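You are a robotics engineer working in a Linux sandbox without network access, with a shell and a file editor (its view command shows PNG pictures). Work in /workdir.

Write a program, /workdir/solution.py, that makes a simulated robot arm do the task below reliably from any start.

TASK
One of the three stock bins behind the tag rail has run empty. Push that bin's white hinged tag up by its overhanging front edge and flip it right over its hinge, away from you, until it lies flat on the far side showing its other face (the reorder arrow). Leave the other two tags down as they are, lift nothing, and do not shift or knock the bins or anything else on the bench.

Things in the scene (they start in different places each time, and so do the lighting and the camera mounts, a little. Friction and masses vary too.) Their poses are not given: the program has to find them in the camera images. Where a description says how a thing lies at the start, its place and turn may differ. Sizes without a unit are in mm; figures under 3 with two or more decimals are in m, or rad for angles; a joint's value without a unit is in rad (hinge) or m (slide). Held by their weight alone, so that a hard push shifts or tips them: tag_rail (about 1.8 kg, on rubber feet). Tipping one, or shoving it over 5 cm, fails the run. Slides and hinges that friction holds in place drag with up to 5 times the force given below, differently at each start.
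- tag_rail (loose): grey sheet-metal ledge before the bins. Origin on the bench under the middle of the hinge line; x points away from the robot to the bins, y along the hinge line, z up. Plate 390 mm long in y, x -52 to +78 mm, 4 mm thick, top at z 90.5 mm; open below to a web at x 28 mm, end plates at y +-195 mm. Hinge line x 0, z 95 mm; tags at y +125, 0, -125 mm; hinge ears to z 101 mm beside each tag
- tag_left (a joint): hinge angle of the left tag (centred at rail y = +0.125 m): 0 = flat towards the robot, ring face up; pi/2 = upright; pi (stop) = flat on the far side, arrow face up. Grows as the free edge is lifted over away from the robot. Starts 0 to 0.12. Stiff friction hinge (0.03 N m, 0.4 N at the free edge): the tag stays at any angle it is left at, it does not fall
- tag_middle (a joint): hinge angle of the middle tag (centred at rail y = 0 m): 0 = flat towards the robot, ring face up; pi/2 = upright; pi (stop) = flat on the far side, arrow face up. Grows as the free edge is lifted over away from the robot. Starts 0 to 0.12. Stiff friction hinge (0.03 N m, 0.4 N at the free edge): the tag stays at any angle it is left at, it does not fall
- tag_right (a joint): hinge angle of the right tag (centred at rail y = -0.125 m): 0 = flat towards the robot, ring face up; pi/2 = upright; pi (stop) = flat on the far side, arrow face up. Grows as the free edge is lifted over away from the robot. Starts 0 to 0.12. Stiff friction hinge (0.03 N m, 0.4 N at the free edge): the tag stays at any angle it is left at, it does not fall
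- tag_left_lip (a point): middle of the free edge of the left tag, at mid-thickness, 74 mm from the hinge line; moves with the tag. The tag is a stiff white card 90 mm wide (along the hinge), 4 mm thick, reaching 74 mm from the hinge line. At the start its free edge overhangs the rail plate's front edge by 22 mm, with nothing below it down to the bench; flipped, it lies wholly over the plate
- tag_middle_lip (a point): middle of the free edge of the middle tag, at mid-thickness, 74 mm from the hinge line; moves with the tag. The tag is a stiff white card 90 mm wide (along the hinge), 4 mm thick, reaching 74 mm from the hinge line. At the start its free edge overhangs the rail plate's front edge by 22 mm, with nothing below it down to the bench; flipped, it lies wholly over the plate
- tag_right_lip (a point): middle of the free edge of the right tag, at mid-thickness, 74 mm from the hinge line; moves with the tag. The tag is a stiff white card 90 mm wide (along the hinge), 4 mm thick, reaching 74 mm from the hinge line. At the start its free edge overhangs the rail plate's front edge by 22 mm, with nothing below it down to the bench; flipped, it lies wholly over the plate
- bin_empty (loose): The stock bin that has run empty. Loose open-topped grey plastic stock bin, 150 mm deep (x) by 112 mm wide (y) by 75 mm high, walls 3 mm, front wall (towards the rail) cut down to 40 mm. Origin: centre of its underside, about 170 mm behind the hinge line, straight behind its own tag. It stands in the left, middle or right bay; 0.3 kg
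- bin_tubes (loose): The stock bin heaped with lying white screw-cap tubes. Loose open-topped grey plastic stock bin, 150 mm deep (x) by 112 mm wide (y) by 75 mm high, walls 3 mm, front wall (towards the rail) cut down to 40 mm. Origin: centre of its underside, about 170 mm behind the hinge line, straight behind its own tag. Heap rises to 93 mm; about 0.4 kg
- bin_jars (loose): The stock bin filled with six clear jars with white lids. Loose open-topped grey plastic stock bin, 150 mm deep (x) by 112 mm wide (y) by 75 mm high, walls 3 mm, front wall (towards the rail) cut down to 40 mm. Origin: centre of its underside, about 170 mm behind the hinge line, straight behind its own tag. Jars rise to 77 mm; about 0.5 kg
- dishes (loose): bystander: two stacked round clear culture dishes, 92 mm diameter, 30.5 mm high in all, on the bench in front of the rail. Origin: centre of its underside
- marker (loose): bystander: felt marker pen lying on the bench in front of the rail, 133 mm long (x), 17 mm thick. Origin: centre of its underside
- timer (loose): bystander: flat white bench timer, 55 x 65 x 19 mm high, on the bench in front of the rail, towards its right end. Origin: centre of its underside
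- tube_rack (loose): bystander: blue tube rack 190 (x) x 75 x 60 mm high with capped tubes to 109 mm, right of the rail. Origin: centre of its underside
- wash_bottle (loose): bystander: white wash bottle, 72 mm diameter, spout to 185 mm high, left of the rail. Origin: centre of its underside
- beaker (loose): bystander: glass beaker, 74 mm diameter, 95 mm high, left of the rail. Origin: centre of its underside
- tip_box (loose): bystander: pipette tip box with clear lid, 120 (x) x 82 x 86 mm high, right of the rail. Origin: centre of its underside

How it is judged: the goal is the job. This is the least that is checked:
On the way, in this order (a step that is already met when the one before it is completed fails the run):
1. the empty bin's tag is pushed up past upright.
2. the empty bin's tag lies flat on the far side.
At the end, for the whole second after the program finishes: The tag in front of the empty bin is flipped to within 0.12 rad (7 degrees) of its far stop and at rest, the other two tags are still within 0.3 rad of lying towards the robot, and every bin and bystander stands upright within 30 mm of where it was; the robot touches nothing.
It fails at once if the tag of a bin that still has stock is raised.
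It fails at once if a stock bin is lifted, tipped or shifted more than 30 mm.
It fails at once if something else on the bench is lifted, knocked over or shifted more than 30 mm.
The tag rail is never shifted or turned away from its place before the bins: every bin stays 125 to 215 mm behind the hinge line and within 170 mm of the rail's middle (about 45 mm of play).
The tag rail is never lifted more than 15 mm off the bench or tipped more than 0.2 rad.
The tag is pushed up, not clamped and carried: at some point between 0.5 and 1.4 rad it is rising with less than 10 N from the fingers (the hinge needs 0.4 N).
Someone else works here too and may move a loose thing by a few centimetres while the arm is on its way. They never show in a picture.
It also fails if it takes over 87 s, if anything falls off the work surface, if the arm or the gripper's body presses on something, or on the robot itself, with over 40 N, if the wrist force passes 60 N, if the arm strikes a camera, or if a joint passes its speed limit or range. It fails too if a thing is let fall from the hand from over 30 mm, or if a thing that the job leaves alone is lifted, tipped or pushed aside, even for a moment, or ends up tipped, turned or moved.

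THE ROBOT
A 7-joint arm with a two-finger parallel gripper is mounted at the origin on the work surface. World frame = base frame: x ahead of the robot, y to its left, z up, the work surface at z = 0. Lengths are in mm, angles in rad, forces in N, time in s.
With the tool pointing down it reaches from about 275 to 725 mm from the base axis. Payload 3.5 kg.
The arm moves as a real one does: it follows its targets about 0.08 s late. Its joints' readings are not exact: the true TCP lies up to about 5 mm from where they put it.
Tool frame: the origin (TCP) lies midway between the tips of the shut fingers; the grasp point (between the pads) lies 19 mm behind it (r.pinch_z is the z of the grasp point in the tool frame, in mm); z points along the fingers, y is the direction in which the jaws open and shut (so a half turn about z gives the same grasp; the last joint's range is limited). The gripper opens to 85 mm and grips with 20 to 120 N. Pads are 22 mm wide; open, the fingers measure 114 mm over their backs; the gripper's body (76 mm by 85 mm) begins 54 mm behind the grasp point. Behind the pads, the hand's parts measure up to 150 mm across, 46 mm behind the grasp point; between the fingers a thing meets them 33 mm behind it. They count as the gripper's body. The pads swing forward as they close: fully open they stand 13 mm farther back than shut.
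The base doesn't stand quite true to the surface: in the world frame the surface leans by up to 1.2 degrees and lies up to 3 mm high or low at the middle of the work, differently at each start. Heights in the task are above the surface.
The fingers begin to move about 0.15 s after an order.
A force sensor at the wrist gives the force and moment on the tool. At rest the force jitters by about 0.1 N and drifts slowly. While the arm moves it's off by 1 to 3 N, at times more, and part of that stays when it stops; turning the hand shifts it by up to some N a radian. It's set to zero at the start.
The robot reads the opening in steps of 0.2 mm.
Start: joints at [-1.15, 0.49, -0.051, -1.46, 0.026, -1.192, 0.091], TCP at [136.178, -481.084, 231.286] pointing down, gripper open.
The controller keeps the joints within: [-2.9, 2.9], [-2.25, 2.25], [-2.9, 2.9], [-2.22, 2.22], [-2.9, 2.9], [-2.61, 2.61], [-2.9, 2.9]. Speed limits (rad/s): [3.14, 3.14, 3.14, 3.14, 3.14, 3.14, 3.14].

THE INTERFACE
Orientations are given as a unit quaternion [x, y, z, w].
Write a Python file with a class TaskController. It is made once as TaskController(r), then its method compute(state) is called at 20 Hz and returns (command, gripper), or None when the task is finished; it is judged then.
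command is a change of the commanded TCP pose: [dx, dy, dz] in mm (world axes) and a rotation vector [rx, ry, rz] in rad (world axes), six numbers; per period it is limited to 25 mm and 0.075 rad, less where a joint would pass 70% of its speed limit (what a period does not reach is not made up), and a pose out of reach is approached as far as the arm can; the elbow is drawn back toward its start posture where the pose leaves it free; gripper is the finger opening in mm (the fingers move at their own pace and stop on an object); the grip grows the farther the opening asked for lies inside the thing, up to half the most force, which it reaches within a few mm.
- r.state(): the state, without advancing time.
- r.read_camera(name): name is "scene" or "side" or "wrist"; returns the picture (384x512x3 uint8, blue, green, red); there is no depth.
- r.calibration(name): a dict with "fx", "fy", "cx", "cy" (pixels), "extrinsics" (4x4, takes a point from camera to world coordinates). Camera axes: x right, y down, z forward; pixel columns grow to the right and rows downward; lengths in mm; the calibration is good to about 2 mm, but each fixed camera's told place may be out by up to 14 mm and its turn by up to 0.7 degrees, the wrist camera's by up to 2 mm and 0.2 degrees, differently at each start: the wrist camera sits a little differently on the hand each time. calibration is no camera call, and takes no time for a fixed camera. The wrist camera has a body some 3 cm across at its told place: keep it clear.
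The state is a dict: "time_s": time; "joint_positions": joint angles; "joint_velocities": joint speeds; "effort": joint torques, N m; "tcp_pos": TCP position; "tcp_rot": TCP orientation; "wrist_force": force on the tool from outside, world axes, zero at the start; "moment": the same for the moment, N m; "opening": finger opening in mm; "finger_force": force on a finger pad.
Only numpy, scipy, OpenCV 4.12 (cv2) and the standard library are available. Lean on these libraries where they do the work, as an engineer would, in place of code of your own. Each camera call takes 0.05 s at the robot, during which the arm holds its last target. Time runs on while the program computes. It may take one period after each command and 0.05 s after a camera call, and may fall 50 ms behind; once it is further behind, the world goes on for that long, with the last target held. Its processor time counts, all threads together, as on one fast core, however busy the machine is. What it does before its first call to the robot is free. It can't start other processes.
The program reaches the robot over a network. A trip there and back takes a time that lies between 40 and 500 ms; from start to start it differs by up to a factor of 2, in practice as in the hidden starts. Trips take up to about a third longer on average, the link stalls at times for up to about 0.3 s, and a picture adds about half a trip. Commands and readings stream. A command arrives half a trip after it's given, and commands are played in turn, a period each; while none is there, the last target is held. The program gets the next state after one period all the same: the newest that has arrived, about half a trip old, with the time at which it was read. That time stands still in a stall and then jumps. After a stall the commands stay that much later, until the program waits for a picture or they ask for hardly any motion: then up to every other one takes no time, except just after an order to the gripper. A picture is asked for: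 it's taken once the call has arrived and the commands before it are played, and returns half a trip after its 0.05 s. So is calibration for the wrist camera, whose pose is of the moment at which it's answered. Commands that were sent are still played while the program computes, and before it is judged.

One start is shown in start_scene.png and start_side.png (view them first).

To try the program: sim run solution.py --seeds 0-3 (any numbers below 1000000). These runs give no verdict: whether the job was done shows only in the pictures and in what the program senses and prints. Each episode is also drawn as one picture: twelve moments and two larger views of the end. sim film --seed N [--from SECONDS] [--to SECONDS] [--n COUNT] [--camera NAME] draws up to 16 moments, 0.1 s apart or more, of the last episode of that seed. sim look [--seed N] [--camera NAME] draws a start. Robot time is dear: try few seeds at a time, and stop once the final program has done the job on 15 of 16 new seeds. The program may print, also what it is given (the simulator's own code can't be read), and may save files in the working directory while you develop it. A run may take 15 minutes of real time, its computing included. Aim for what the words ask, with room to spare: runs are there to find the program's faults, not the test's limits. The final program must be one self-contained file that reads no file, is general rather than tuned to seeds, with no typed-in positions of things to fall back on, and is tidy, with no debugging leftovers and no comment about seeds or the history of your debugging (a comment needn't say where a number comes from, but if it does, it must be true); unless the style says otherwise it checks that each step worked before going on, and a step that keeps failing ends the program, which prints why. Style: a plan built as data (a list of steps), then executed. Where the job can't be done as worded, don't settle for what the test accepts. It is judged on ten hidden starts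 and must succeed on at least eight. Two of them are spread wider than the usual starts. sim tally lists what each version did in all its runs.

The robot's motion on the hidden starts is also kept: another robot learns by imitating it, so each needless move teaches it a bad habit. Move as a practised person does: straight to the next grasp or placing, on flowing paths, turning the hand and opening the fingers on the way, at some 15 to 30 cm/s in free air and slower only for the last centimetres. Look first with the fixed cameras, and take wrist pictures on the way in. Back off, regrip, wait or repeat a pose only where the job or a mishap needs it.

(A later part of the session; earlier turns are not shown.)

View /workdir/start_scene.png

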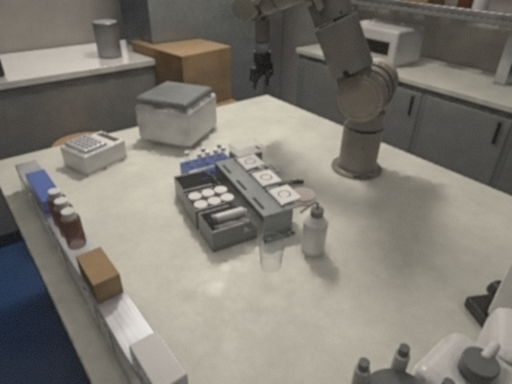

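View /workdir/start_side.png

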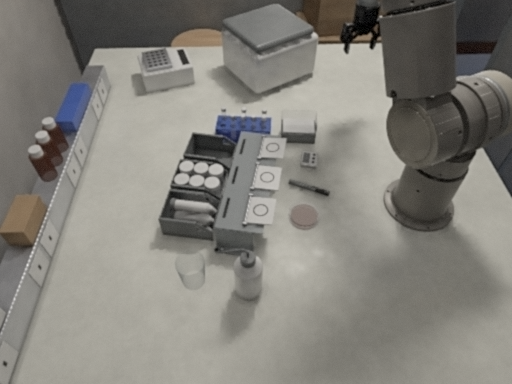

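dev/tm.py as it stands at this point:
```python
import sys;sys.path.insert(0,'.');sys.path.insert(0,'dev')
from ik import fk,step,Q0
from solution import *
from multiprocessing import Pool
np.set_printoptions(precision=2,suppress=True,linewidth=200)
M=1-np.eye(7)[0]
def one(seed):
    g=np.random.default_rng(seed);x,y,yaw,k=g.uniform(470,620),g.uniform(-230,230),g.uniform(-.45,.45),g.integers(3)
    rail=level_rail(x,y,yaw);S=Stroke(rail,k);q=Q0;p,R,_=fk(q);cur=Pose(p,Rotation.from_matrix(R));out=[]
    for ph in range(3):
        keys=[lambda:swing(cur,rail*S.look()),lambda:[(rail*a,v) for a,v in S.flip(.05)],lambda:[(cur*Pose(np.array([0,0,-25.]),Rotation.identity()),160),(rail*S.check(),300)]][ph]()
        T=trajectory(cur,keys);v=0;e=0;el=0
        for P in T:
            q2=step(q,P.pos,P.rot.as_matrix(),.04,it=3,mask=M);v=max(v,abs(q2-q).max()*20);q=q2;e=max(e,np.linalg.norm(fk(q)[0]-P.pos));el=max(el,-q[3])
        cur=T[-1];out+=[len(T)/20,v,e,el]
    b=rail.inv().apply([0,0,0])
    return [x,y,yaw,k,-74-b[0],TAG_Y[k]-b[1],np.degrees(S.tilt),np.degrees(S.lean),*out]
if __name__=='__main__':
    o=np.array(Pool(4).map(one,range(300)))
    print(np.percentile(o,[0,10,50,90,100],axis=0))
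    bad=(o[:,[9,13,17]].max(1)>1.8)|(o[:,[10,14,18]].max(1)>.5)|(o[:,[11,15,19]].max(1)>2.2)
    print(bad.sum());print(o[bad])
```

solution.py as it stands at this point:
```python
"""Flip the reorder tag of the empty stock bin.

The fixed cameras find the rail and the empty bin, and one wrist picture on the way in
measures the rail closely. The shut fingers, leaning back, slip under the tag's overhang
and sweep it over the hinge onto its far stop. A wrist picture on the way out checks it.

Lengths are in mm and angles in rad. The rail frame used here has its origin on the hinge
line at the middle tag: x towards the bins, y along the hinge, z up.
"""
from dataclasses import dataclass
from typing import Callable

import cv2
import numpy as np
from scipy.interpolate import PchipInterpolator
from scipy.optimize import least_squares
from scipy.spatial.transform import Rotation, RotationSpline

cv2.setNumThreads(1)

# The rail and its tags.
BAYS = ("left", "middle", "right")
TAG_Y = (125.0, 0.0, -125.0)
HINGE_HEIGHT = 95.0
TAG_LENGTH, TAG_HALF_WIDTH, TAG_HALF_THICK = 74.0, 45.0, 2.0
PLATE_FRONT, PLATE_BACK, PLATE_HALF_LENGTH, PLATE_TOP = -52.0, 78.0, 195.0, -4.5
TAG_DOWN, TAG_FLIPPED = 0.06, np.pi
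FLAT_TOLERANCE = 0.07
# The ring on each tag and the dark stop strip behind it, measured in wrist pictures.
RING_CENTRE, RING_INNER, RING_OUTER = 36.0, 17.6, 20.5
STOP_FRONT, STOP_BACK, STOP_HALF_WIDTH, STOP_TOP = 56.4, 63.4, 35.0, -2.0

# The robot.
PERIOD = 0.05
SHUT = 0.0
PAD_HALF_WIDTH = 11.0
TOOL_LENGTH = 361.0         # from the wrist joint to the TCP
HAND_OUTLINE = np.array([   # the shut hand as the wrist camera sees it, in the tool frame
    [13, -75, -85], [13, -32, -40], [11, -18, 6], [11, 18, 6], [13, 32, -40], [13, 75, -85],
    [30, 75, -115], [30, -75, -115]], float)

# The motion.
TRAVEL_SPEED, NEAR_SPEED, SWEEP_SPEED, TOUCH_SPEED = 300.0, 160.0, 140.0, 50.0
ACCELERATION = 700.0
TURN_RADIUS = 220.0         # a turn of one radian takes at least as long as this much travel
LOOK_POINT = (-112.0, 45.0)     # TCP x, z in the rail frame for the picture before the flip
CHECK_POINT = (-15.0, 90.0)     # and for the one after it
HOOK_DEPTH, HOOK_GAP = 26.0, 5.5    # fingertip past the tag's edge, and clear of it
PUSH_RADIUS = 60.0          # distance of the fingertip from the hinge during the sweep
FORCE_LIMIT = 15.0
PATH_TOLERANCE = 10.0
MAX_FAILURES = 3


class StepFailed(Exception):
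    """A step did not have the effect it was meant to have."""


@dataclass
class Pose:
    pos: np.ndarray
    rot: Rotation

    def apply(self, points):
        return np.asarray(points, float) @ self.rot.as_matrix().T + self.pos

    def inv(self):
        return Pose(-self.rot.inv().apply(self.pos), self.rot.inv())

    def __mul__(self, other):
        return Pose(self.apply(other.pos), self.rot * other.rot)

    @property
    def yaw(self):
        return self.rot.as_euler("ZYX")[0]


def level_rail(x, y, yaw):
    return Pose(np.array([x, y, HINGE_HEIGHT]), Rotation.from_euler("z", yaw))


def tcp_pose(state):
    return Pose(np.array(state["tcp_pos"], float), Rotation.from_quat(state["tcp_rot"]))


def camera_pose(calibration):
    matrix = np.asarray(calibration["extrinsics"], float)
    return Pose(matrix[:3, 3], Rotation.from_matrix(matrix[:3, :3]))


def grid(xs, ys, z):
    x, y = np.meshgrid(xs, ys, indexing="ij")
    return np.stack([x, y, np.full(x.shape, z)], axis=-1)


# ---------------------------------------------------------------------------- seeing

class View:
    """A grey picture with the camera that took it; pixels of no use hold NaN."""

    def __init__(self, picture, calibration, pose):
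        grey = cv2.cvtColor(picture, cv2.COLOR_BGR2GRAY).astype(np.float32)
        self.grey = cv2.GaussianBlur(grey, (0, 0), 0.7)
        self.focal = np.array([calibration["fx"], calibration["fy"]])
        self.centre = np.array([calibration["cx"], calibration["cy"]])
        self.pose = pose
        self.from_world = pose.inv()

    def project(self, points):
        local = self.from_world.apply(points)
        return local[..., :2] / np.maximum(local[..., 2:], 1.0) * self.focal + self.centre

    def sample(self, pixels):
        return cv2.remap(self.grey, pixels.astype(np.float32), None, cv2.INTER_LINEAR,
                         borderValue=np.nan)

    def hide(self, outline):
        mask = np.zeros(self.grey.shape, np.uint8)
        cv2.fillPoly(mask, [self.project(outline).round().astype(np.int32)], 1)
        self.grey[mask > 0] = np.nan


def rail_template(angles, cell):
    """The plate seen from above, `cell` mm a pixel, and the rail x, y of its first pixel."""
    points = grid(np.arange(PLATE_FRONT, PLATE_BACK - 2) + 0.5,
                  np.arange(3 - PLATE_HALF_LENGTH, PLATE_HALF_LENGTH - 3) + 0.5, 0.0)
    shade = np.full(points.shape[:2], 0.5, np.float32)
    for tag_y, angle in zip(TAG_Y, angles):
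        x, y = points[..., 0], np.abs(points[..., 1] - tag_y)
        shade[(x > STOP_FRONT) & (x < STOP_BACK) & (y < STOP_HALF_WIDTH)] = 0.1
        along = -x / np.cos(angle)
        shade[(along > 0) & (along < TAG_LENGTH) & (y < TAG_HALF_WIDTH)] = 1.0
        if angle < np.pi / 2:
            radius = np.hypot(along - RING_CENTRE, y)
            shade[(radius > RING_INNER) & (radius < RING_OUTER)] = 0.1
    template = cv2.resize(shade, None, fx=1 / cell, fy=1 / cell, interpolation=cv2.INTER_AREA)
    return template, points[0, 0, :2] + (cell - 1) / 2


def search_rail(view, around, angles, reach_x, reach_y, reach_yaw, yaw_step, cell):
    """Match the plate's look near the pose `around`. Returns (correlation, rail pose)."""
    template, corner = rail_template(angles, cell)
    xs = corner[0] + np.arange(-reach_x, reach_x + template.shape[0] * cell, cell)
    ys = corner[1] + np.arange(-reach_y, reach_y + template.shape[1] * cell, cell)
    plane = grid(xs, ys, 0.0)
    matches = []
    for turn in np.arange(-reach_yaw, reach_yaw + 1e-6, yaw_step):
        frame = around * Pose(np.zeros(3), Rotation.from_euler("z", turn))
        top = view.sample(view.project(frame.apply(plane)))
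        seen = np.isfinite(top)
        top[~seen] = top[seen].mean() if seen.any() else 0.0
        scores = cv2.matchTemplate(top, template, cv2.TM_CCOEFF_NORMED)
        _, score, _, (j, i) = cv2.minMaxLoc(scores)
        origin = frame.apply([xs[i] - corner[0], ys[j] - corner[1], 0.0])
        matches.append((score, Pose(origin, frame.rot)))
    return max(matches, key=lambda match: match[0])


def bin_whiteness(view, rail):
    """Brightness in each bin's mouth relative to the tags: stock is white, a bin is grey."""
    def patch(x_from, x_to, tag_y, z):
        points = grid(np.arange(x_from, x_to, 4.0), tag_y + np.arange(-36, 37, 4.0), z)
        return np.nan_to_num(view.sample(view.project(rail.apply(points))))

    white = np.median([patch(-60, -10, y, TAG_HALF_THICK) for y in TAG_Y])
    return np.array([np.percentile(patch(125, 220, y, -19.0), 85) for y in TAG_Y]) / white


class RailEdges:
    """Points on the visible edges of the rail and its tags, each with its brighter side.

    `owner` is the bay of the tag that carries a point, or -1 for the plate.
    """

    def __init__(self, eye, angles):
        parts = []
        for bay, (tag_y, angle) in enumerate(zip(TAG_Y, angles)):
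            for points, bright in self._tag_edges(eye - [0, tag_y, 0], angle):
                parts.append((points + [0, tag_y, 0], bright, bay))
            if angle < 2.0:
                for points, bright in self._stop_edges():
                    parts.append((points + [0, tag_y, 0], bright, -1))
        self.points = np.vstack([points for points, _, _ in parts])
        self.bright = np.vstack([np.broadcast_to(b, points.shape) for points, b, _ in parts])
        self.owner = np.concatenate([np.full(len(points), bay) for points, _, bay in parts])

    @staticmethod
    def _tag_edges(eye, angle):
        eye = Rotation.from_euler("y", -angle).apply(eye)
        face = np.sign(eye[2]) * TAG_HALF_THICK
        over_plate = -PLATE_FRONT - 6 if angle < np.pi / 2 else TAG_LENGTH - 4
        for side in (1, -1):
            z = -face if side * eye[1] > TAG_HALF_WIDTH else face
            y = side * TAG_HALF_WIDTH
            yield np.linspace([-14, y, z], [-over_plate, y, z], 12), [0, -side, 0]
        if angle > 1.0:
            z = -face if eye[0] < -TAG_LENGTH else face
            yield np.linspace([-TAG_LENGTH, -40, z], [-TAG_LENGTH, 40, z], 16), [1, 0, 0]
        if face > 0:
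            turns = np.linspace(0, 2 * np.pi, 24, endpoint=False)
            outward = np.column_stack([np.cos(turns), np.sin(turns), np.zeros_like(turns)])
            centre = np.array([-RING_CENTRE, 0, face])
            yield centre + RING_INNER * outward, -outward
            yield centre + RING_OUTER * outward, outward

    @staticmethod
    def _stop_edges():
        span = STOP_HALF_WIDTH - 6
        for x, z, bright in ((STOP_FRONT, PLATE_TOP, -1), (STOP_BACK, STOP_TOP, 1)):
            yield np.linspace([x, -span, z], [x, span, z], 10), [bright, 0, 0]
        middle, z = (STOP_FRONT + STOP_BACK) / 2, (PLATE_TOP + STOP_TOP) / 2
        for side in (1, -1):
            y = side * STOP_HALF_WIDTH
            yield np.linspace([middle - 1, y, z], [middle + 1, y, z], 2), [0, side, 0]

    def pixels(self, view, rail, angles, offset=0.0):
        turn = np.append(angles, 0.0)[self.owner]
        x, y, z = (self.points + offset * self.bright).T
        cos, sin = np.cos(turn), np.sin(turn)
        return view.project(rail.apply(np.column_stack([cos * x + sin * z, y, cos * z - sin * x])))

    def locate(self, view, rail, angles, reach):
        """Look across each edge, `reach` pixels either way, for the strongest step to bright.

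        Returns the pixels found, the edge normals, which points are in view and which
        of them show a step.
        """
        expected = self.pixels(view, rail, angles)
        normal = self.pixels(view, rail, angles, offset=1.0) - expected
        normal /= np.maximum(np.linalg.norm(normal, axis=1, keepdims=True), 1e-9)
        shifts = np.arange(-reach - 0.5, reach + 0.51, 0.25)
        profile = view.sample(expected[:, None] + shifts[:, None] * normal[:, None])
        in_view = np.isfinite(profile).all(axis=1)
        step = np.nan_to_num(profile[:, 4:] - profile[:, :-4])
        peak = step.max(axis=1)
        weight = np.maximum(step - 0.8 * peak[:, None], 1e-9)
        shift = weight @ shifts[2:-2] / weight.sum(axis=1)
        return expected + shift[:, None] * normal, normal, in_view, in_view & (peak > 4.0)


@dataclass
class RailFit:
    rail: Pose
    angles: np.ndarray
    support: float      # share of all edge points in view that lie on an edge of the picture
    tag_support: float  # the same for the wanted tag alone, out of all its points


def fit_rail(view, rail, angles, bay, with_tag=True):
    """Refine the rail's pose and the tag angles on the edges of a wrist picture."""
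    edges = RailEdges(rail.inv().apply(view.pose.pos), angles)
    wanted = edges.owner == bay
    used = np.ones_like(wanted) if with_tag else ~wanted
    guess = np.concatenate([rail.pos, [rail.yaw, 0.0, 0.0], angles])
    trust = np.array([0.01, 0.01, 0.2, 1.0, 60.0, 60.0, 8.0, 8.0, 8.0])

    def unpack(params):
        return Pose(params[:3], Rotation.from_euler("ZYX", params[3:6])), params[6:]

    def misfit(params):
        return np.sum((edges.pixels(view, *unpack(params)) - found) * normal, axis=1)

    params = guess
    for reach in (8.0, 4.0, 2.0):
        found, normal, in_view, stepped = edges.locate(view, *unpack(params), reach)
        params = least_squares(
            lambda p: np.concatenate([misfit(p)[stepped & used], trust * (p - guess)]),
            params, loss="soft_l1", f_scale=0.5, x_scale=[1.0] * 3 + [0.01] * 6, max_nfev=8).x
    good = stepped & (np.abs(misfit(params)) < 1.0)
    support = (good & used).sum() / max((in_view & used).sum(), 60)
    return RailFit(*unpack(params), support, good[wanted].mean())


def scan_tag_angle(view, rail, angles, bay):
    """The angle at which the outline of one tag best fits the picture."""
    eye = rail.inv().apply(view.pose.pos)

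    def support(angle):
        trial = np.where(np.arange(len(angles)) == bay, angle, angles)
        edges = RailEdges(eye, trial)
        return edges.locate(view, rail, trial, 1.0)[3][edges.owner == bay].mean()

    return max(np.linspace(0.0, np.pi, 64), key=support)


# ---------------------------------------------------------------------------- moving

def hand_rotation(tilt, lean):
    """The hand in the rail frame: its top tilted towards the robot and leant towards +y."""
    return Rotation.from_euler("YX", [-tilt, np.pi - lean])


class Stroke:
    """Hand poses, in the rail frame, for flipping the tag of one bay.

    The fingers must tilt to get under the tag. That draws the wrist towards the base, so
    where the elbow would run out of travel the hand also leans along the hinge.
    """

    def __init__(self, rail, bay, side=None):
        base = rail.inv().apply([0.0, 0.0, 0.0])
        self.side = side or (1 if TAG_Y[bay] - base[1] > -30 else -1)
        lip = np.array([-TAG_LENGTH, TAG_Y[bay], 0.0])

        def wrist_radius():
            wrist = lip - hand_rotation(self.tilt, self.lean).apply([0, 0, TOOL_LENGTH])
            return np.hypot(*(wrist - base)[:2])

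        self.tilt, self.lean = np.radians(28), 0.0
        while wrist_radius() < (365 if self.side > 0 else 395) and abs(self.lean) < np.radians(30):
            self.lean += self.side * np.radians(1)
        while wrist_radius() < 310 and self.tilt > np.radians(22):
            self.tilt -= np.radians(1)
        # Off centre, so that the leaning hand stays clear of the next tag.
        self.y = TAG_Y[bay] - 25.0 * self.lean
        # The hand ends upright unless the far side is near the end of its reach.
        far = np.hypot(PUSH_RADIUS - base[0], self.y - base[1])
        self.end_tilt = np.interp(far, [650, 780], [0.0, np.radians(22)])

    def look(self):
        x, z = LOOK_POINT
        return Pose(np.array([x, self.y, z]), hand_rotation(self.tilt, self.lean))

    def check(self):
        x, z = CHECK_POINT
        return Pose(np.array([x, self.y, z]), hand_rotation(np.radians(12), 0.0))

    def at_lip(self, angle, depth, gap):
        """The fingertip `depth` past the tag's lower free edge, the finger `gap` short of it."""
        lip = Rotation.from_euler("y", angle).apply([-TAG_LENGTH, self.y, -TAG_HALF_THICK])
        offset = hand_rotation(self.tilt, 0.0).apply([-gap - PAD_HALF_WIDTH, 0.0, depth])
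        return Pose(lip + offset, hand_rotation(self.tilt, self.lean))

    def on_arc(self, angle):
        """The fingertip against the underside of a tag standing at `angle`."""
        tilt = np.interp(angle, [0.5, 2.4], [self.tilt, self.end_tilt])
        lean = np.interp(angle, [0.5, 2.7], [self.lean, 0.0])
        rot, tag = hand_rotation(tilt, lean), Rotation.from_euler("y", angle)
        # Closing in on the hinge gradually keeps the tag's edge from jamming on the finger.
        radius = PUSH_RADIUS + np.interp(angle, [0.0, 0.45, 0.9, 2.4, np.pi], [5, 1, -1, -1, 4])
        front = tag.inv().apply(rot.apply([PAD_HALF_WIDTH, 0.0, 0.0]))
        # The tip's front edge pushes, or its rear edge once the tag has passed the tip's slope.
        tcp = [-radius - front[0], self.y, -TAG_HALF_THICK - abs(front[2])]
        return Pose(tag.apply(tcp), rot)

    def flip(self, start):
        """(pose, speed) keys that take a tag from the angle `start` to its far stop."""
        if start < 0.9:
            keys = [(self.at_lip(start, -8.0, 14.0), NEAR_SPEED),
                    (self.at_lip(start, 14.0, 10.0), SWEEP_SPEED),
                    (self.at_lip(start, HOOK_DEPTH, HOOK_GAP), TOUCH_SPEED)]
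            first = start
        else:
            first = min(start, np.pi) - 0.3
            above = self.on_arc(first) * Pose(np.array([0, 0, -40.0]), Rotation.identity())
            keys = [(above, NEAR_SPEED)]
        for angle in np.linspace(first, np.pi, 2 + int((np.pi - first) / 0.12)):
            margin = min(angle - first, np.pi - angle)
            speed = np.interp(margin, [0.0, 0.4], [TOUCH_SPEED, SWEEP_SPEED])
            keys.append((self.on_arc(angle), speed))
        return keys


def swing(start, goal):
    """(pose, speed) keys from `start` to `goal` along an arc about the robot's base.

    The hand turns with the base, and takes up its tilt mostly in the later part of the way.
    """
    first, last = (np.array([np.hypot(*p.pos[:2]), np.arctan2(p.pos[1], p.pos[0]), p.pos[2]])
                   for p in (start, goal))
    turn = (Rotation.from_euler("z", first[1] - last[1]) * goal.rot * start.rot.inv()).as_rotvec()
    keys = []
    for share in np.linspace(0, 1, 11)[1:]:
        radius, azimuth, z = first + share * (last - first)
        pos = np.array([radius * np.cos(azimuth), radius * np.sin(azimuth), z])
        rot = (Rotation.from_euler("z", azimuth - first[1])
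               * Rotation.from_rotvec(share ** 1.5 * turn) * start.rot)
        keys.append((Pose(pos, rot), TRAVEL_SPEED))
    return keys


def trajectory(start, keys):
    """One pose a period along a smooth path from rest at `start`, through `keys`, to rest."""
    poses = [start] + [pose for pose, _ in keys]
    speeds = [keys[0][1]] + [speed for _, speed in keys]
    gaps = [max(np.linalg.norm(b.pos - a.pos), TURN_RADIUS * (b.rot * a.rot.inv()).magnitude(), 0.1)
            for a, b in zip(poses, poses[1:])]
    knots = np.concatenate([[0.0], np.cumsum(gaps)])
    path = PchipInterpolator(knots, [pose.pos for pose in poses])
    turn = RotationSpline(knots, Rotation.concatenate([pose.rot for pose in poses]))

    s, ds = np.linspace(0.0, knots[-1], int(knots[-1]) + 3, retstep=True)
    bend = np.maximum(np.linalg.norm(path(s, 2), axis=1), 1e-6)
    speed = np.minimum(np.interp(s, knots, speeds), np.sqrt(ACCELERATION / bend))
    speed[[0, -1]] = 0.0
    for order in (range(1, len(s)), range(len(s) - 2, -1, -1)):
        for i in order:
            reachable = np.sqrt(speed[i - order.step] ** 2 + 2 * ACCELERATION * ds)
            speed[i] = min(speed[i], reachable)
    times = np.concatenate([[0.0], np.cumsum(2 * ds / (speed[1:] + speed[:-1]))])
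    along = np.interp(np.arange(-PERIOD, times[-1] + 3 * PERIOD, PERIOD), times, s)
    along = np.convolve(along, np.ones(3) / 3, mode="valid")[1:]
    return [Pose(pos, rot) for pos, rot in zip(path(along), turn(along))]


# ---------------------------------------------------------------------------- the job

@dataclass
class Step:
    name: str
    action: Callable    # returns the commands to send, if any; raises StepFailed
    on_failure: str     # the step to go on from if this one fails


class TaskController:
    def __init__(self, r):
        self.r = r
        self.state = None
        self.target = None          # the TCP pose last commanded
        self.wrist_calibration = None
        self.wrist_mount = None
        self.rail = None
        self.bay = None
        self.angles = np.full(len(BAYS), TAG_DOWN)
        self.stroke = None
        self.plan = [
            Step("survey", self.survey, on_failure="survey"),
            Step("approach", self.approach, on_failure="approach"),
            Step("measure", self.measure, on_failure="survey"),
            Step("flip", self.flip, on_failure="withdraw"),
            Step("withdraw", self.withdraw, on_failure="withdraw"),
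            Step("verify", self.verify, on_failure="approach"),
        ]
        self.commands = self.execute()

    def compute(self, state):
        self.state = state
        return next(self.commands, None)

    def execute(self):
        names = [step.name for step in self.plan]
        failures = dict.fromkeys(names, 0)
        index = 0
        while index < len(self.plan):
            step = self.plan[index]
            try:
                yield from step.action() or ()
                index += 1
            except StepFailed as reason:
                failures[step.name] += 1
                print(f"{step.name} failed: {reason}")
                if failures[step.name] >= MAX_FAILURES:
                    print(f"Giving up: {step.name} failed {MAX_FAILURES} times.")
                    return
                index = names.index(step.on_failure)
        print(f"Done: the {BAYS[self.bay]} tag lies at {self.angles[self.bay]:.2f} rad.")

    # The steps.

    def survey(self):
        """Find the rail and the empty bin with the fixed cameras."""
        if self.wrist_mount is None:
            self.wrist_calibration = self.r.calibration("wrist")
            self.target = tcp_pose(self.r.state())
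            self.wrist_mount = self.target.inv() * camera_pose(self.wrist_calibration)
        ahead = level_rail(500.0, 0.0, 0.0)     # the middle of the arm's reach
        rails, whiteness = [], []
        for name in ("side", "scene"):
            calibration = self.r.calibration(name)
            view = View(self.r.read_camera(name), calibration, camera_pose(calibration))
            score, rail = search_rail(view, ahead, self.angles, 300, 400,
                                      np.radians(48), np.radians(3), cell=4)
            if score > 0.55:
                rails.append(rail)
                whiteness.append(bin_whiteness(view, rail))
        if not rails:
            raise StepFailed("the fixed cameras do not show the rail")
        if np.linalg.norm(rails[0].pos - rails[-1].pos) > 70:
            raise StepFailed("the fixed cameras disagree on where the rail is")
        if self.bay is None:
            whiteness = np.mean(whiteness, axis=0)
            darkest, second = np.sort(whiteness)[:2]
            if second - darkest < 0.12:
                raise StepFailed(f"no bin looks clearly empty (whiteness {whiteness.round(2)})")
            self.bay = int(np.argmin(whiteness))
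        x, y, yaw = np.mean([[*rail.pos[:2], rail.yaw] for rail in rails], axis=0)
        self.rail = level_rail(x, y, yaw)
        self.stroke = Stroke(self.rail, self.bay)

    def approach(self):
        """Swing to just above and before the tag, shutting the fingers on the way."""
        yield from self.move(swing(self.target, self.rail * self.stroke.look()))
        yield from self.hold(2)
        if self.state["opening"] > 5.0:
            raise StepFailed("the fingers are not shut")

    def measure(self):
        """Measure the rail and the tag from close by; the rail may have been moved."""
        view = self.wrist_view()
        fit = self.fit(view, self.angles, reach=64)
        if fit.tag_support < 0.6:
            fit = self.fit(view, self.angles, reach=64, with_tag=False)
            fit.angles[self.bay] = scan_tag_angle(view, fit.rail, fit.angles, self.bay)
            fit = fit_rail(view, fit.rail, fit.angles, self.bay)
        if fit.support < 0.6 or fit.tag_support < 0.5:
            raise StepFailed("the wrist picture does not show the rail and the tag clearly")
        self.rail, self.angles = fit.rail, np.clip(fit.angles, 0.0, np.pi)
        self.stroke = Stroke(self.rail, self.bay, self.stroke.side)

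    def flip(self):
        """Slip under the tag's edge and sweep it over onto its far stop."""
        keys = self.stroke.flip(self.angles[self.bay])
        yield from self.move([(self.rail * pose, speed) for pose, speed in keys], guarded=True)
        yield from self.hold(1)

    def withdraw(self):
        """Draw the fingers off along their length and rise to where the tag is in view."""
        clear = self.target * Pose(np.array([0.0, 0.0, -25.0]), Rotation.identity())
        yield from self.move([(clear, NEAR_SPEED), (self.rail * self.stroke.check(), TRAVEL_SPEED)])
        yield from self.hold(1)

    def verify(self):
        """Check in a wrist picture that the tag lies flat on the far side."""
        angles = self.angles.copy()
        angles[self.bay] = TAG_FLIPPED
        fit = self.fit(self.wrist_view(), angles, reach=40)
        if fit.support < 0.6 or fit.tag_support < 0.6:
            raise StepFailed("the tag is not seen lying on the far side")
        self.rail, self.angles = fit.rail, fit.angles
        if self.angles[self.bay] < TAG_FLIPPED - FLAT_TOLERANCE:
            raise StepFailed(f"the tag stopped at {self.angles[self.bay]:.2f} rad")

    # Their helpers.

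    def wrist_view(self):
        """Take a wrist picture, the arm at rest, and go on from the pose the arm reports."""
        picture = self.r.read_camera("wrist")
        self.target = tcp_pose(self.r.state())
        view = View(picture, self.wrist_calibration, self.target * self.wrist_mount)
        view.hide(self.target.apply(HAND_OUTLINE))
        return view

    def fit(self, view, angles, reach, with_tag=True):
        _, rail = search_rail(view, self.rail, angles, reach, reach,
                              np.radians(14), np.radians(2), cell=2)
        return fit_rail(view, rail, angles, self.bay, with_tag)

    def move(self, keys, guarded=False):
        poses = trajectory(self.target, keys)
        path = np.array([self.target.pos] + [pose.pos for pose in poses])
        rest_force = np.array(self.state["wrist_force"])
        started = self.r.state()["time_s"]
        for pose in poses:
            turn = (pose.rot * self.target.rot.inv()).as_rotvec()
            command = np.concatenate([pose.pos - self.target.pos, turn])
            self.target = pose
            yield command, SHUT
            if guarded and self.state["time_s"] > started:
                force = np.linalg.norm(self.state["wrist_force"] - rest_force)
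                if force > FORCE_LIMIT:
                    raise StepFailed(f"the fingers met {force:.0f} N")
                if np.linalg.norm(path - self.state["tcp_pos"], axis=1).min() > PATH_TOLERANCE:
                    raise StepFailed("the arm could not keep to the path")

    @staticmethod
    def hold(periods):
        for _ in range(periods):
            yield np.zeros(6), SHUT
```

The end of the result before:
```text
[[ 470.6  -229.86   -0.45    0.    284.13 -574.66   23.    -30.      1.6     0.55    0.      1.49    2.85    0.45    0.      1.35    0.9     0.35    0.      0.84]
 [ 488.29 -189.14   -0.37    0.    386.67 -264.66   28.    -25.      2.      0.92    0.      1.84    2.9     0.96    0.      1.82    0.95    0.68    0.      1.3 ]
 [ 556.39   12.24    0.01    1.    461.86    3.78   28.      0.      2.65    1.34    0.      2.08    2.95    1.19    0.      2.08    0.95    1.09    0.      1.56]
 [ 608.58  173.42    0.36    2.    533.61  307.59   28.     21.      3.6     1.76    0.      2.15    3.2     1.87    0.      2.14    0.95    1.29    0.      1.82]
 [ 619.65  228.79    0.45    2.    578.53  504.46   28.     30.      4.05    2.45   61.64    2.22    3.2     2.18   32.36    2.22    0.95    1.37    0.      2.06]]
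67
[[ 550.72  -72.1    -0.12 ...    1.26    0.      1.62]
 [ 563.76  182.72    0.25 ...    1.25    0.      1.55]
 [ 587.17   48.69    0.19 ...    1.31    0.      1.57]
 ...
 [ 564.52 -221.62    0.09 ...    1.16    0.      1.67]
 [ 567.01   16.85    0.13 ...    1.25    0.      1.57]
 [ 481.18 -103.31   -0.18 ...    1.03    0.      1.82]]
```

```bash
cd /workdir; sed -i 's/max(1)>1.8/max(1)>2.1/; s/linewidth=200/linewidth=200,threshold=99999/' dev/tm.py; export OMP_NUM_THREADS=1; python3 dev/tm.py | tail -n +6
```

```text
21
[[ 563.76  182.72    0.25    2.    517.37  -86.33   28.    -15.      2.8     1.1     0.      2.1     2.95    2.12    0.      2.1     0.95    1.25    0.      1.55]
 [ 587.17   48.69    0.19    1.    511.87  -62.39   28.    -20.      2.75    1.15    0.      2.09    3.05    2.14    0.      2.09    0.95    1.31    0.      1.57]
 [ 477.51    2.91    0.02    1.    403.49   -5.36   28.     30.      2.4     2.28   56.53    2.22    3.2     1.09   20.84    2.22    0.95    1.08    0.      1.84]
 [ 503.37    8.55   -0.38    2.    390.62   68.86   28.     30.      2.15    2.03    8.92    2.22    3.2     1.11    0.      2.2     0.95    1.06    0.      1.85]
 [ 476.65  -12.99   -0.03    1.    402.82    2.93   28.     30.      2.35    2.27   51.97    2.22    3.2     1.1    18.76    2.22    0.95    1.08    0.      1.84]
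 [ 579.38  107.59    0.04    2.    509.5   -42.69   28.    -23.      2.6     1.25    0.      2.09    3.05    2.1     0.      2.08    0.95    1.3     0.      1.58]
 [ 494.     39.53    0.29    0.    410.53   20.92   28.     30.      2.9     1.89   32.7     2.22    3.2     1.09    1.16    2.22    0.95    1.1     0.      1.82]
 [ 480.59 -160.6    -0.32    1.    432.71   -1.42   28.     30.      2.      2.24   13.81    2.22    3.2     1.05    0.      2.21    0.95    1.14    0.      1.76]
 [ 597.76   -2.92   -0.1     2.    521.13  -68.91   28.    -16.      2.3     1.28    0.      2.09    2.95    2.18    0.      2.1     0.95    1.24    0.      1.54]
 [ 566.97   46.53    0.03    2.    494.08  -94.99   28.    -19.      2.35    1.35    0.      2.09    3.      2.11    0.      2.09    0.95    1.25    0.      1.62]
 [ 491.39  140.15    0.22    1.    436.15   29.19   28.     30.      2.9     1.67    0.      2.2     3.2     1.05    0.      2.17    0.95    1.15    0.      1.75]
 [ 480.25    2.85   -0.2     2.    396.31  -27.77   23.     30.      2.      2.45   61.64    2.22    3.05    1.13   32.36    2.22    0.95    1.07    0.      1.86]
 [ 471.24    7.38    0.37    0.    367.6   -39.64   28.    -30.      2.8     1.55   19.78    2.22    3.2     1.94   11.43    2.22    0.95    0.98    0.      1.98]
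 [ 484.18   36.33   -0.35    2.    368.37   75.14   28.     30.      2.2     2.09   26.91    2.22    3.2     1.14    0.      2.22    0.95    1.02    0.      1.9 ]
 [ 590.06  -22.62   -0.2     2.    509.14  -32.09   28.    -24.      2.25    1.45    0.      2.08    3.1     2.1     0.      2.08    0.95    1.31    0.      1.58]
 [ 544.84 -197.74   -0.39    2.    505.1  -100.6    28.    -16.      1.7     1.76    0.      2.07    3.      2.16    0.      2.08    0.95    1.29    0.      1.58]
 [ 503.08  -66.65    0.21    0.    403.38  -47.17   28.    -30.      2.6     1.5     0.      2.21    3.2     1.84    0.      2.21    0.95    1.03    0.      1.89]
 [ 482.96  170.97   -0.07    2.    395.15   80.88   28.     30.      2.6     1.74    0.      2.21    3.2     1.09    0.      2.18    0.95    1.06    0.      1.83]
 [ 483.82  -24.7    -0.14    1.    408.32   45.4    28.     30.      2.4     1.95   12.55    2.22    3.2     1.09    0.      2.2     0.95    1.09    0.      1.82]
 [ 521.53   31.59    0.35    0.    427.21  -22.58   28.     30.      2.85    1.9    36.1     2.22    3.2     1.05    6.44    2.22    0.95    1.13    0.      1.78]
 [ 500.81  -18.05    0.37    0.    386.11  -73.59   28.    -30.      2.7     1.41    0.      2.2     3.2     1.73    0.      2.2     0.95    0.99    0.      1.94]]
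```

```bash
cd /workdir; python3 - <<'E'
s=open('solution.py').read()
s=s.replace("abs(self.lean) < np.radians(30)","abs(self.lean) < np.radians(33.5)").replace("wrist_radius() < 310 and self.tilt > np.radians(22)","wrist_radius() < 345 and self.tilt > np.radians(22.5)").replace("> -30 else","> 0 else").replace("[0.5, 2.7], [self.lean","[0.6, 2.8], [self.lean").replace("[0.5, 2.4], [self.tilt","[0.5, 2.2], [self.tilt")
open('solution.py','w').write(s)
E
export OMP_NUM_THREADS=1; python3 dev/tm.py
```

```text
[[ 470.6  -229.86   -0.45    0.    284.13 -574.66   23.    -34.      1.6     0.55    0.      1.49    2.85    0.47    0.      1.35    0.9     0.35    0.      0.84]
 [ 488.29 -189.14   -0.37    0.    386.67 -264.66   28.    -27.      2.      0.93    0.      1.84    2.9     0.99    0.      1.82    0.95    0.68    0.      1.3 ]
 [ 556.39   12.24    0.01    1.    461.86    3.78   28.      0.      2.65    1.32    0.      2.08    3.      1.32    0.      2.08    0.95    1.09    0.      1.57]
 [ 608.58  173.42    0.36    2.    533.61  307.59   28.     19.      3.6     1.72    0.      2.14    3.25    1.92    0.      2.14    0.95    1.29    0.      1.82]
 [ 619.65  228.79    0.45    2.    578.53  504.46   28.     34.      4.05    2.07   25.91    2.22    3.3     2.17    2.71    2.22    0.95    1.37    0.      2.06]]
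12
[[477.51   2.91   0.02   1.   403.49  -5.36  25.   -34.     2.5    1.5    0.     2.2    3.25   1.75   0.     2.2    0.95   1.04   0.     1.89]
 [476.65 -12.99  -0.03   1.   402.82   2.93  24.    34.     2.35   1.95  25.91   2.22   3.2    1.04   2.71   2.22   0.95   1.08   0.     1.84]
 [579.38 107.59   0.04   2.   509.5  -42.69  28.   -23.     2.6    1.25   0.     2.09   3.15   2.11   0.     2.08   0.95   1.3    0.     1.58]
 [494.    39.53   0.29   0.   410.53  20.92  28.    34.     2.9    1.76  19.06   2.22   3.3    1.01   0.     2.21   0.95   1.1    0.     1.82]
 [590.08 -55.64  -0.07   1.   518.49 -15.68  28.   -24.     2.5    1.28   0.     2.09   3.15   2.17   0.     2.08   0.95   1.3    0.     1.55]
 [591.49  35.15  -0.13   2.   508.48 -16.31  28.   -26.     2.4    1.37   0.     2.09   3.2    2.11   0.     2.08   0.95   1.3    0.     1.58]
 [602.31 -38.16   0.2    0.   508.01 -34.65  28.   -24.     2.85   1.1    0.     2.09   3.15   2.11   0.     2.09   0.95   1.3    0.     1.59]
 [471.24   7.38   0.37   0.   367.6  -39.64  23.   -34.     2.8    1.26   0.     2.21   3.2    1.55   0.     2.21   0.95   0.96   0.     1.99]
 [484.18  36.33  -0.35   2.   368.37  75.14  28.    34.     2.2    1.92   8.7    2.22   3.3    1.04   0.     2.19   0.95   1.02   0.     1.91]
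 [590.06 -22.62  -0.2    2.   509.14 -32.09  28.   -24.     2.25   1.45   0.     2.08   3.15   2.12   0.     2.08   0.95   1.3    0.     1.58]
 [482.96 170.97  -0.07   2.   395.15  80.88  28.    31.     2.6    1.71   0.     2.2    3.25   1.03   0.     2.17   0.95   1.06   0.     1.83]
 [483.82 -24.7   -0.14   1.   408.32  45.4   28.    34.     2.35   1.86   0.     2.21   3.3    1.     0.     2.18   0.95   1.09   0.     1.82]]
```

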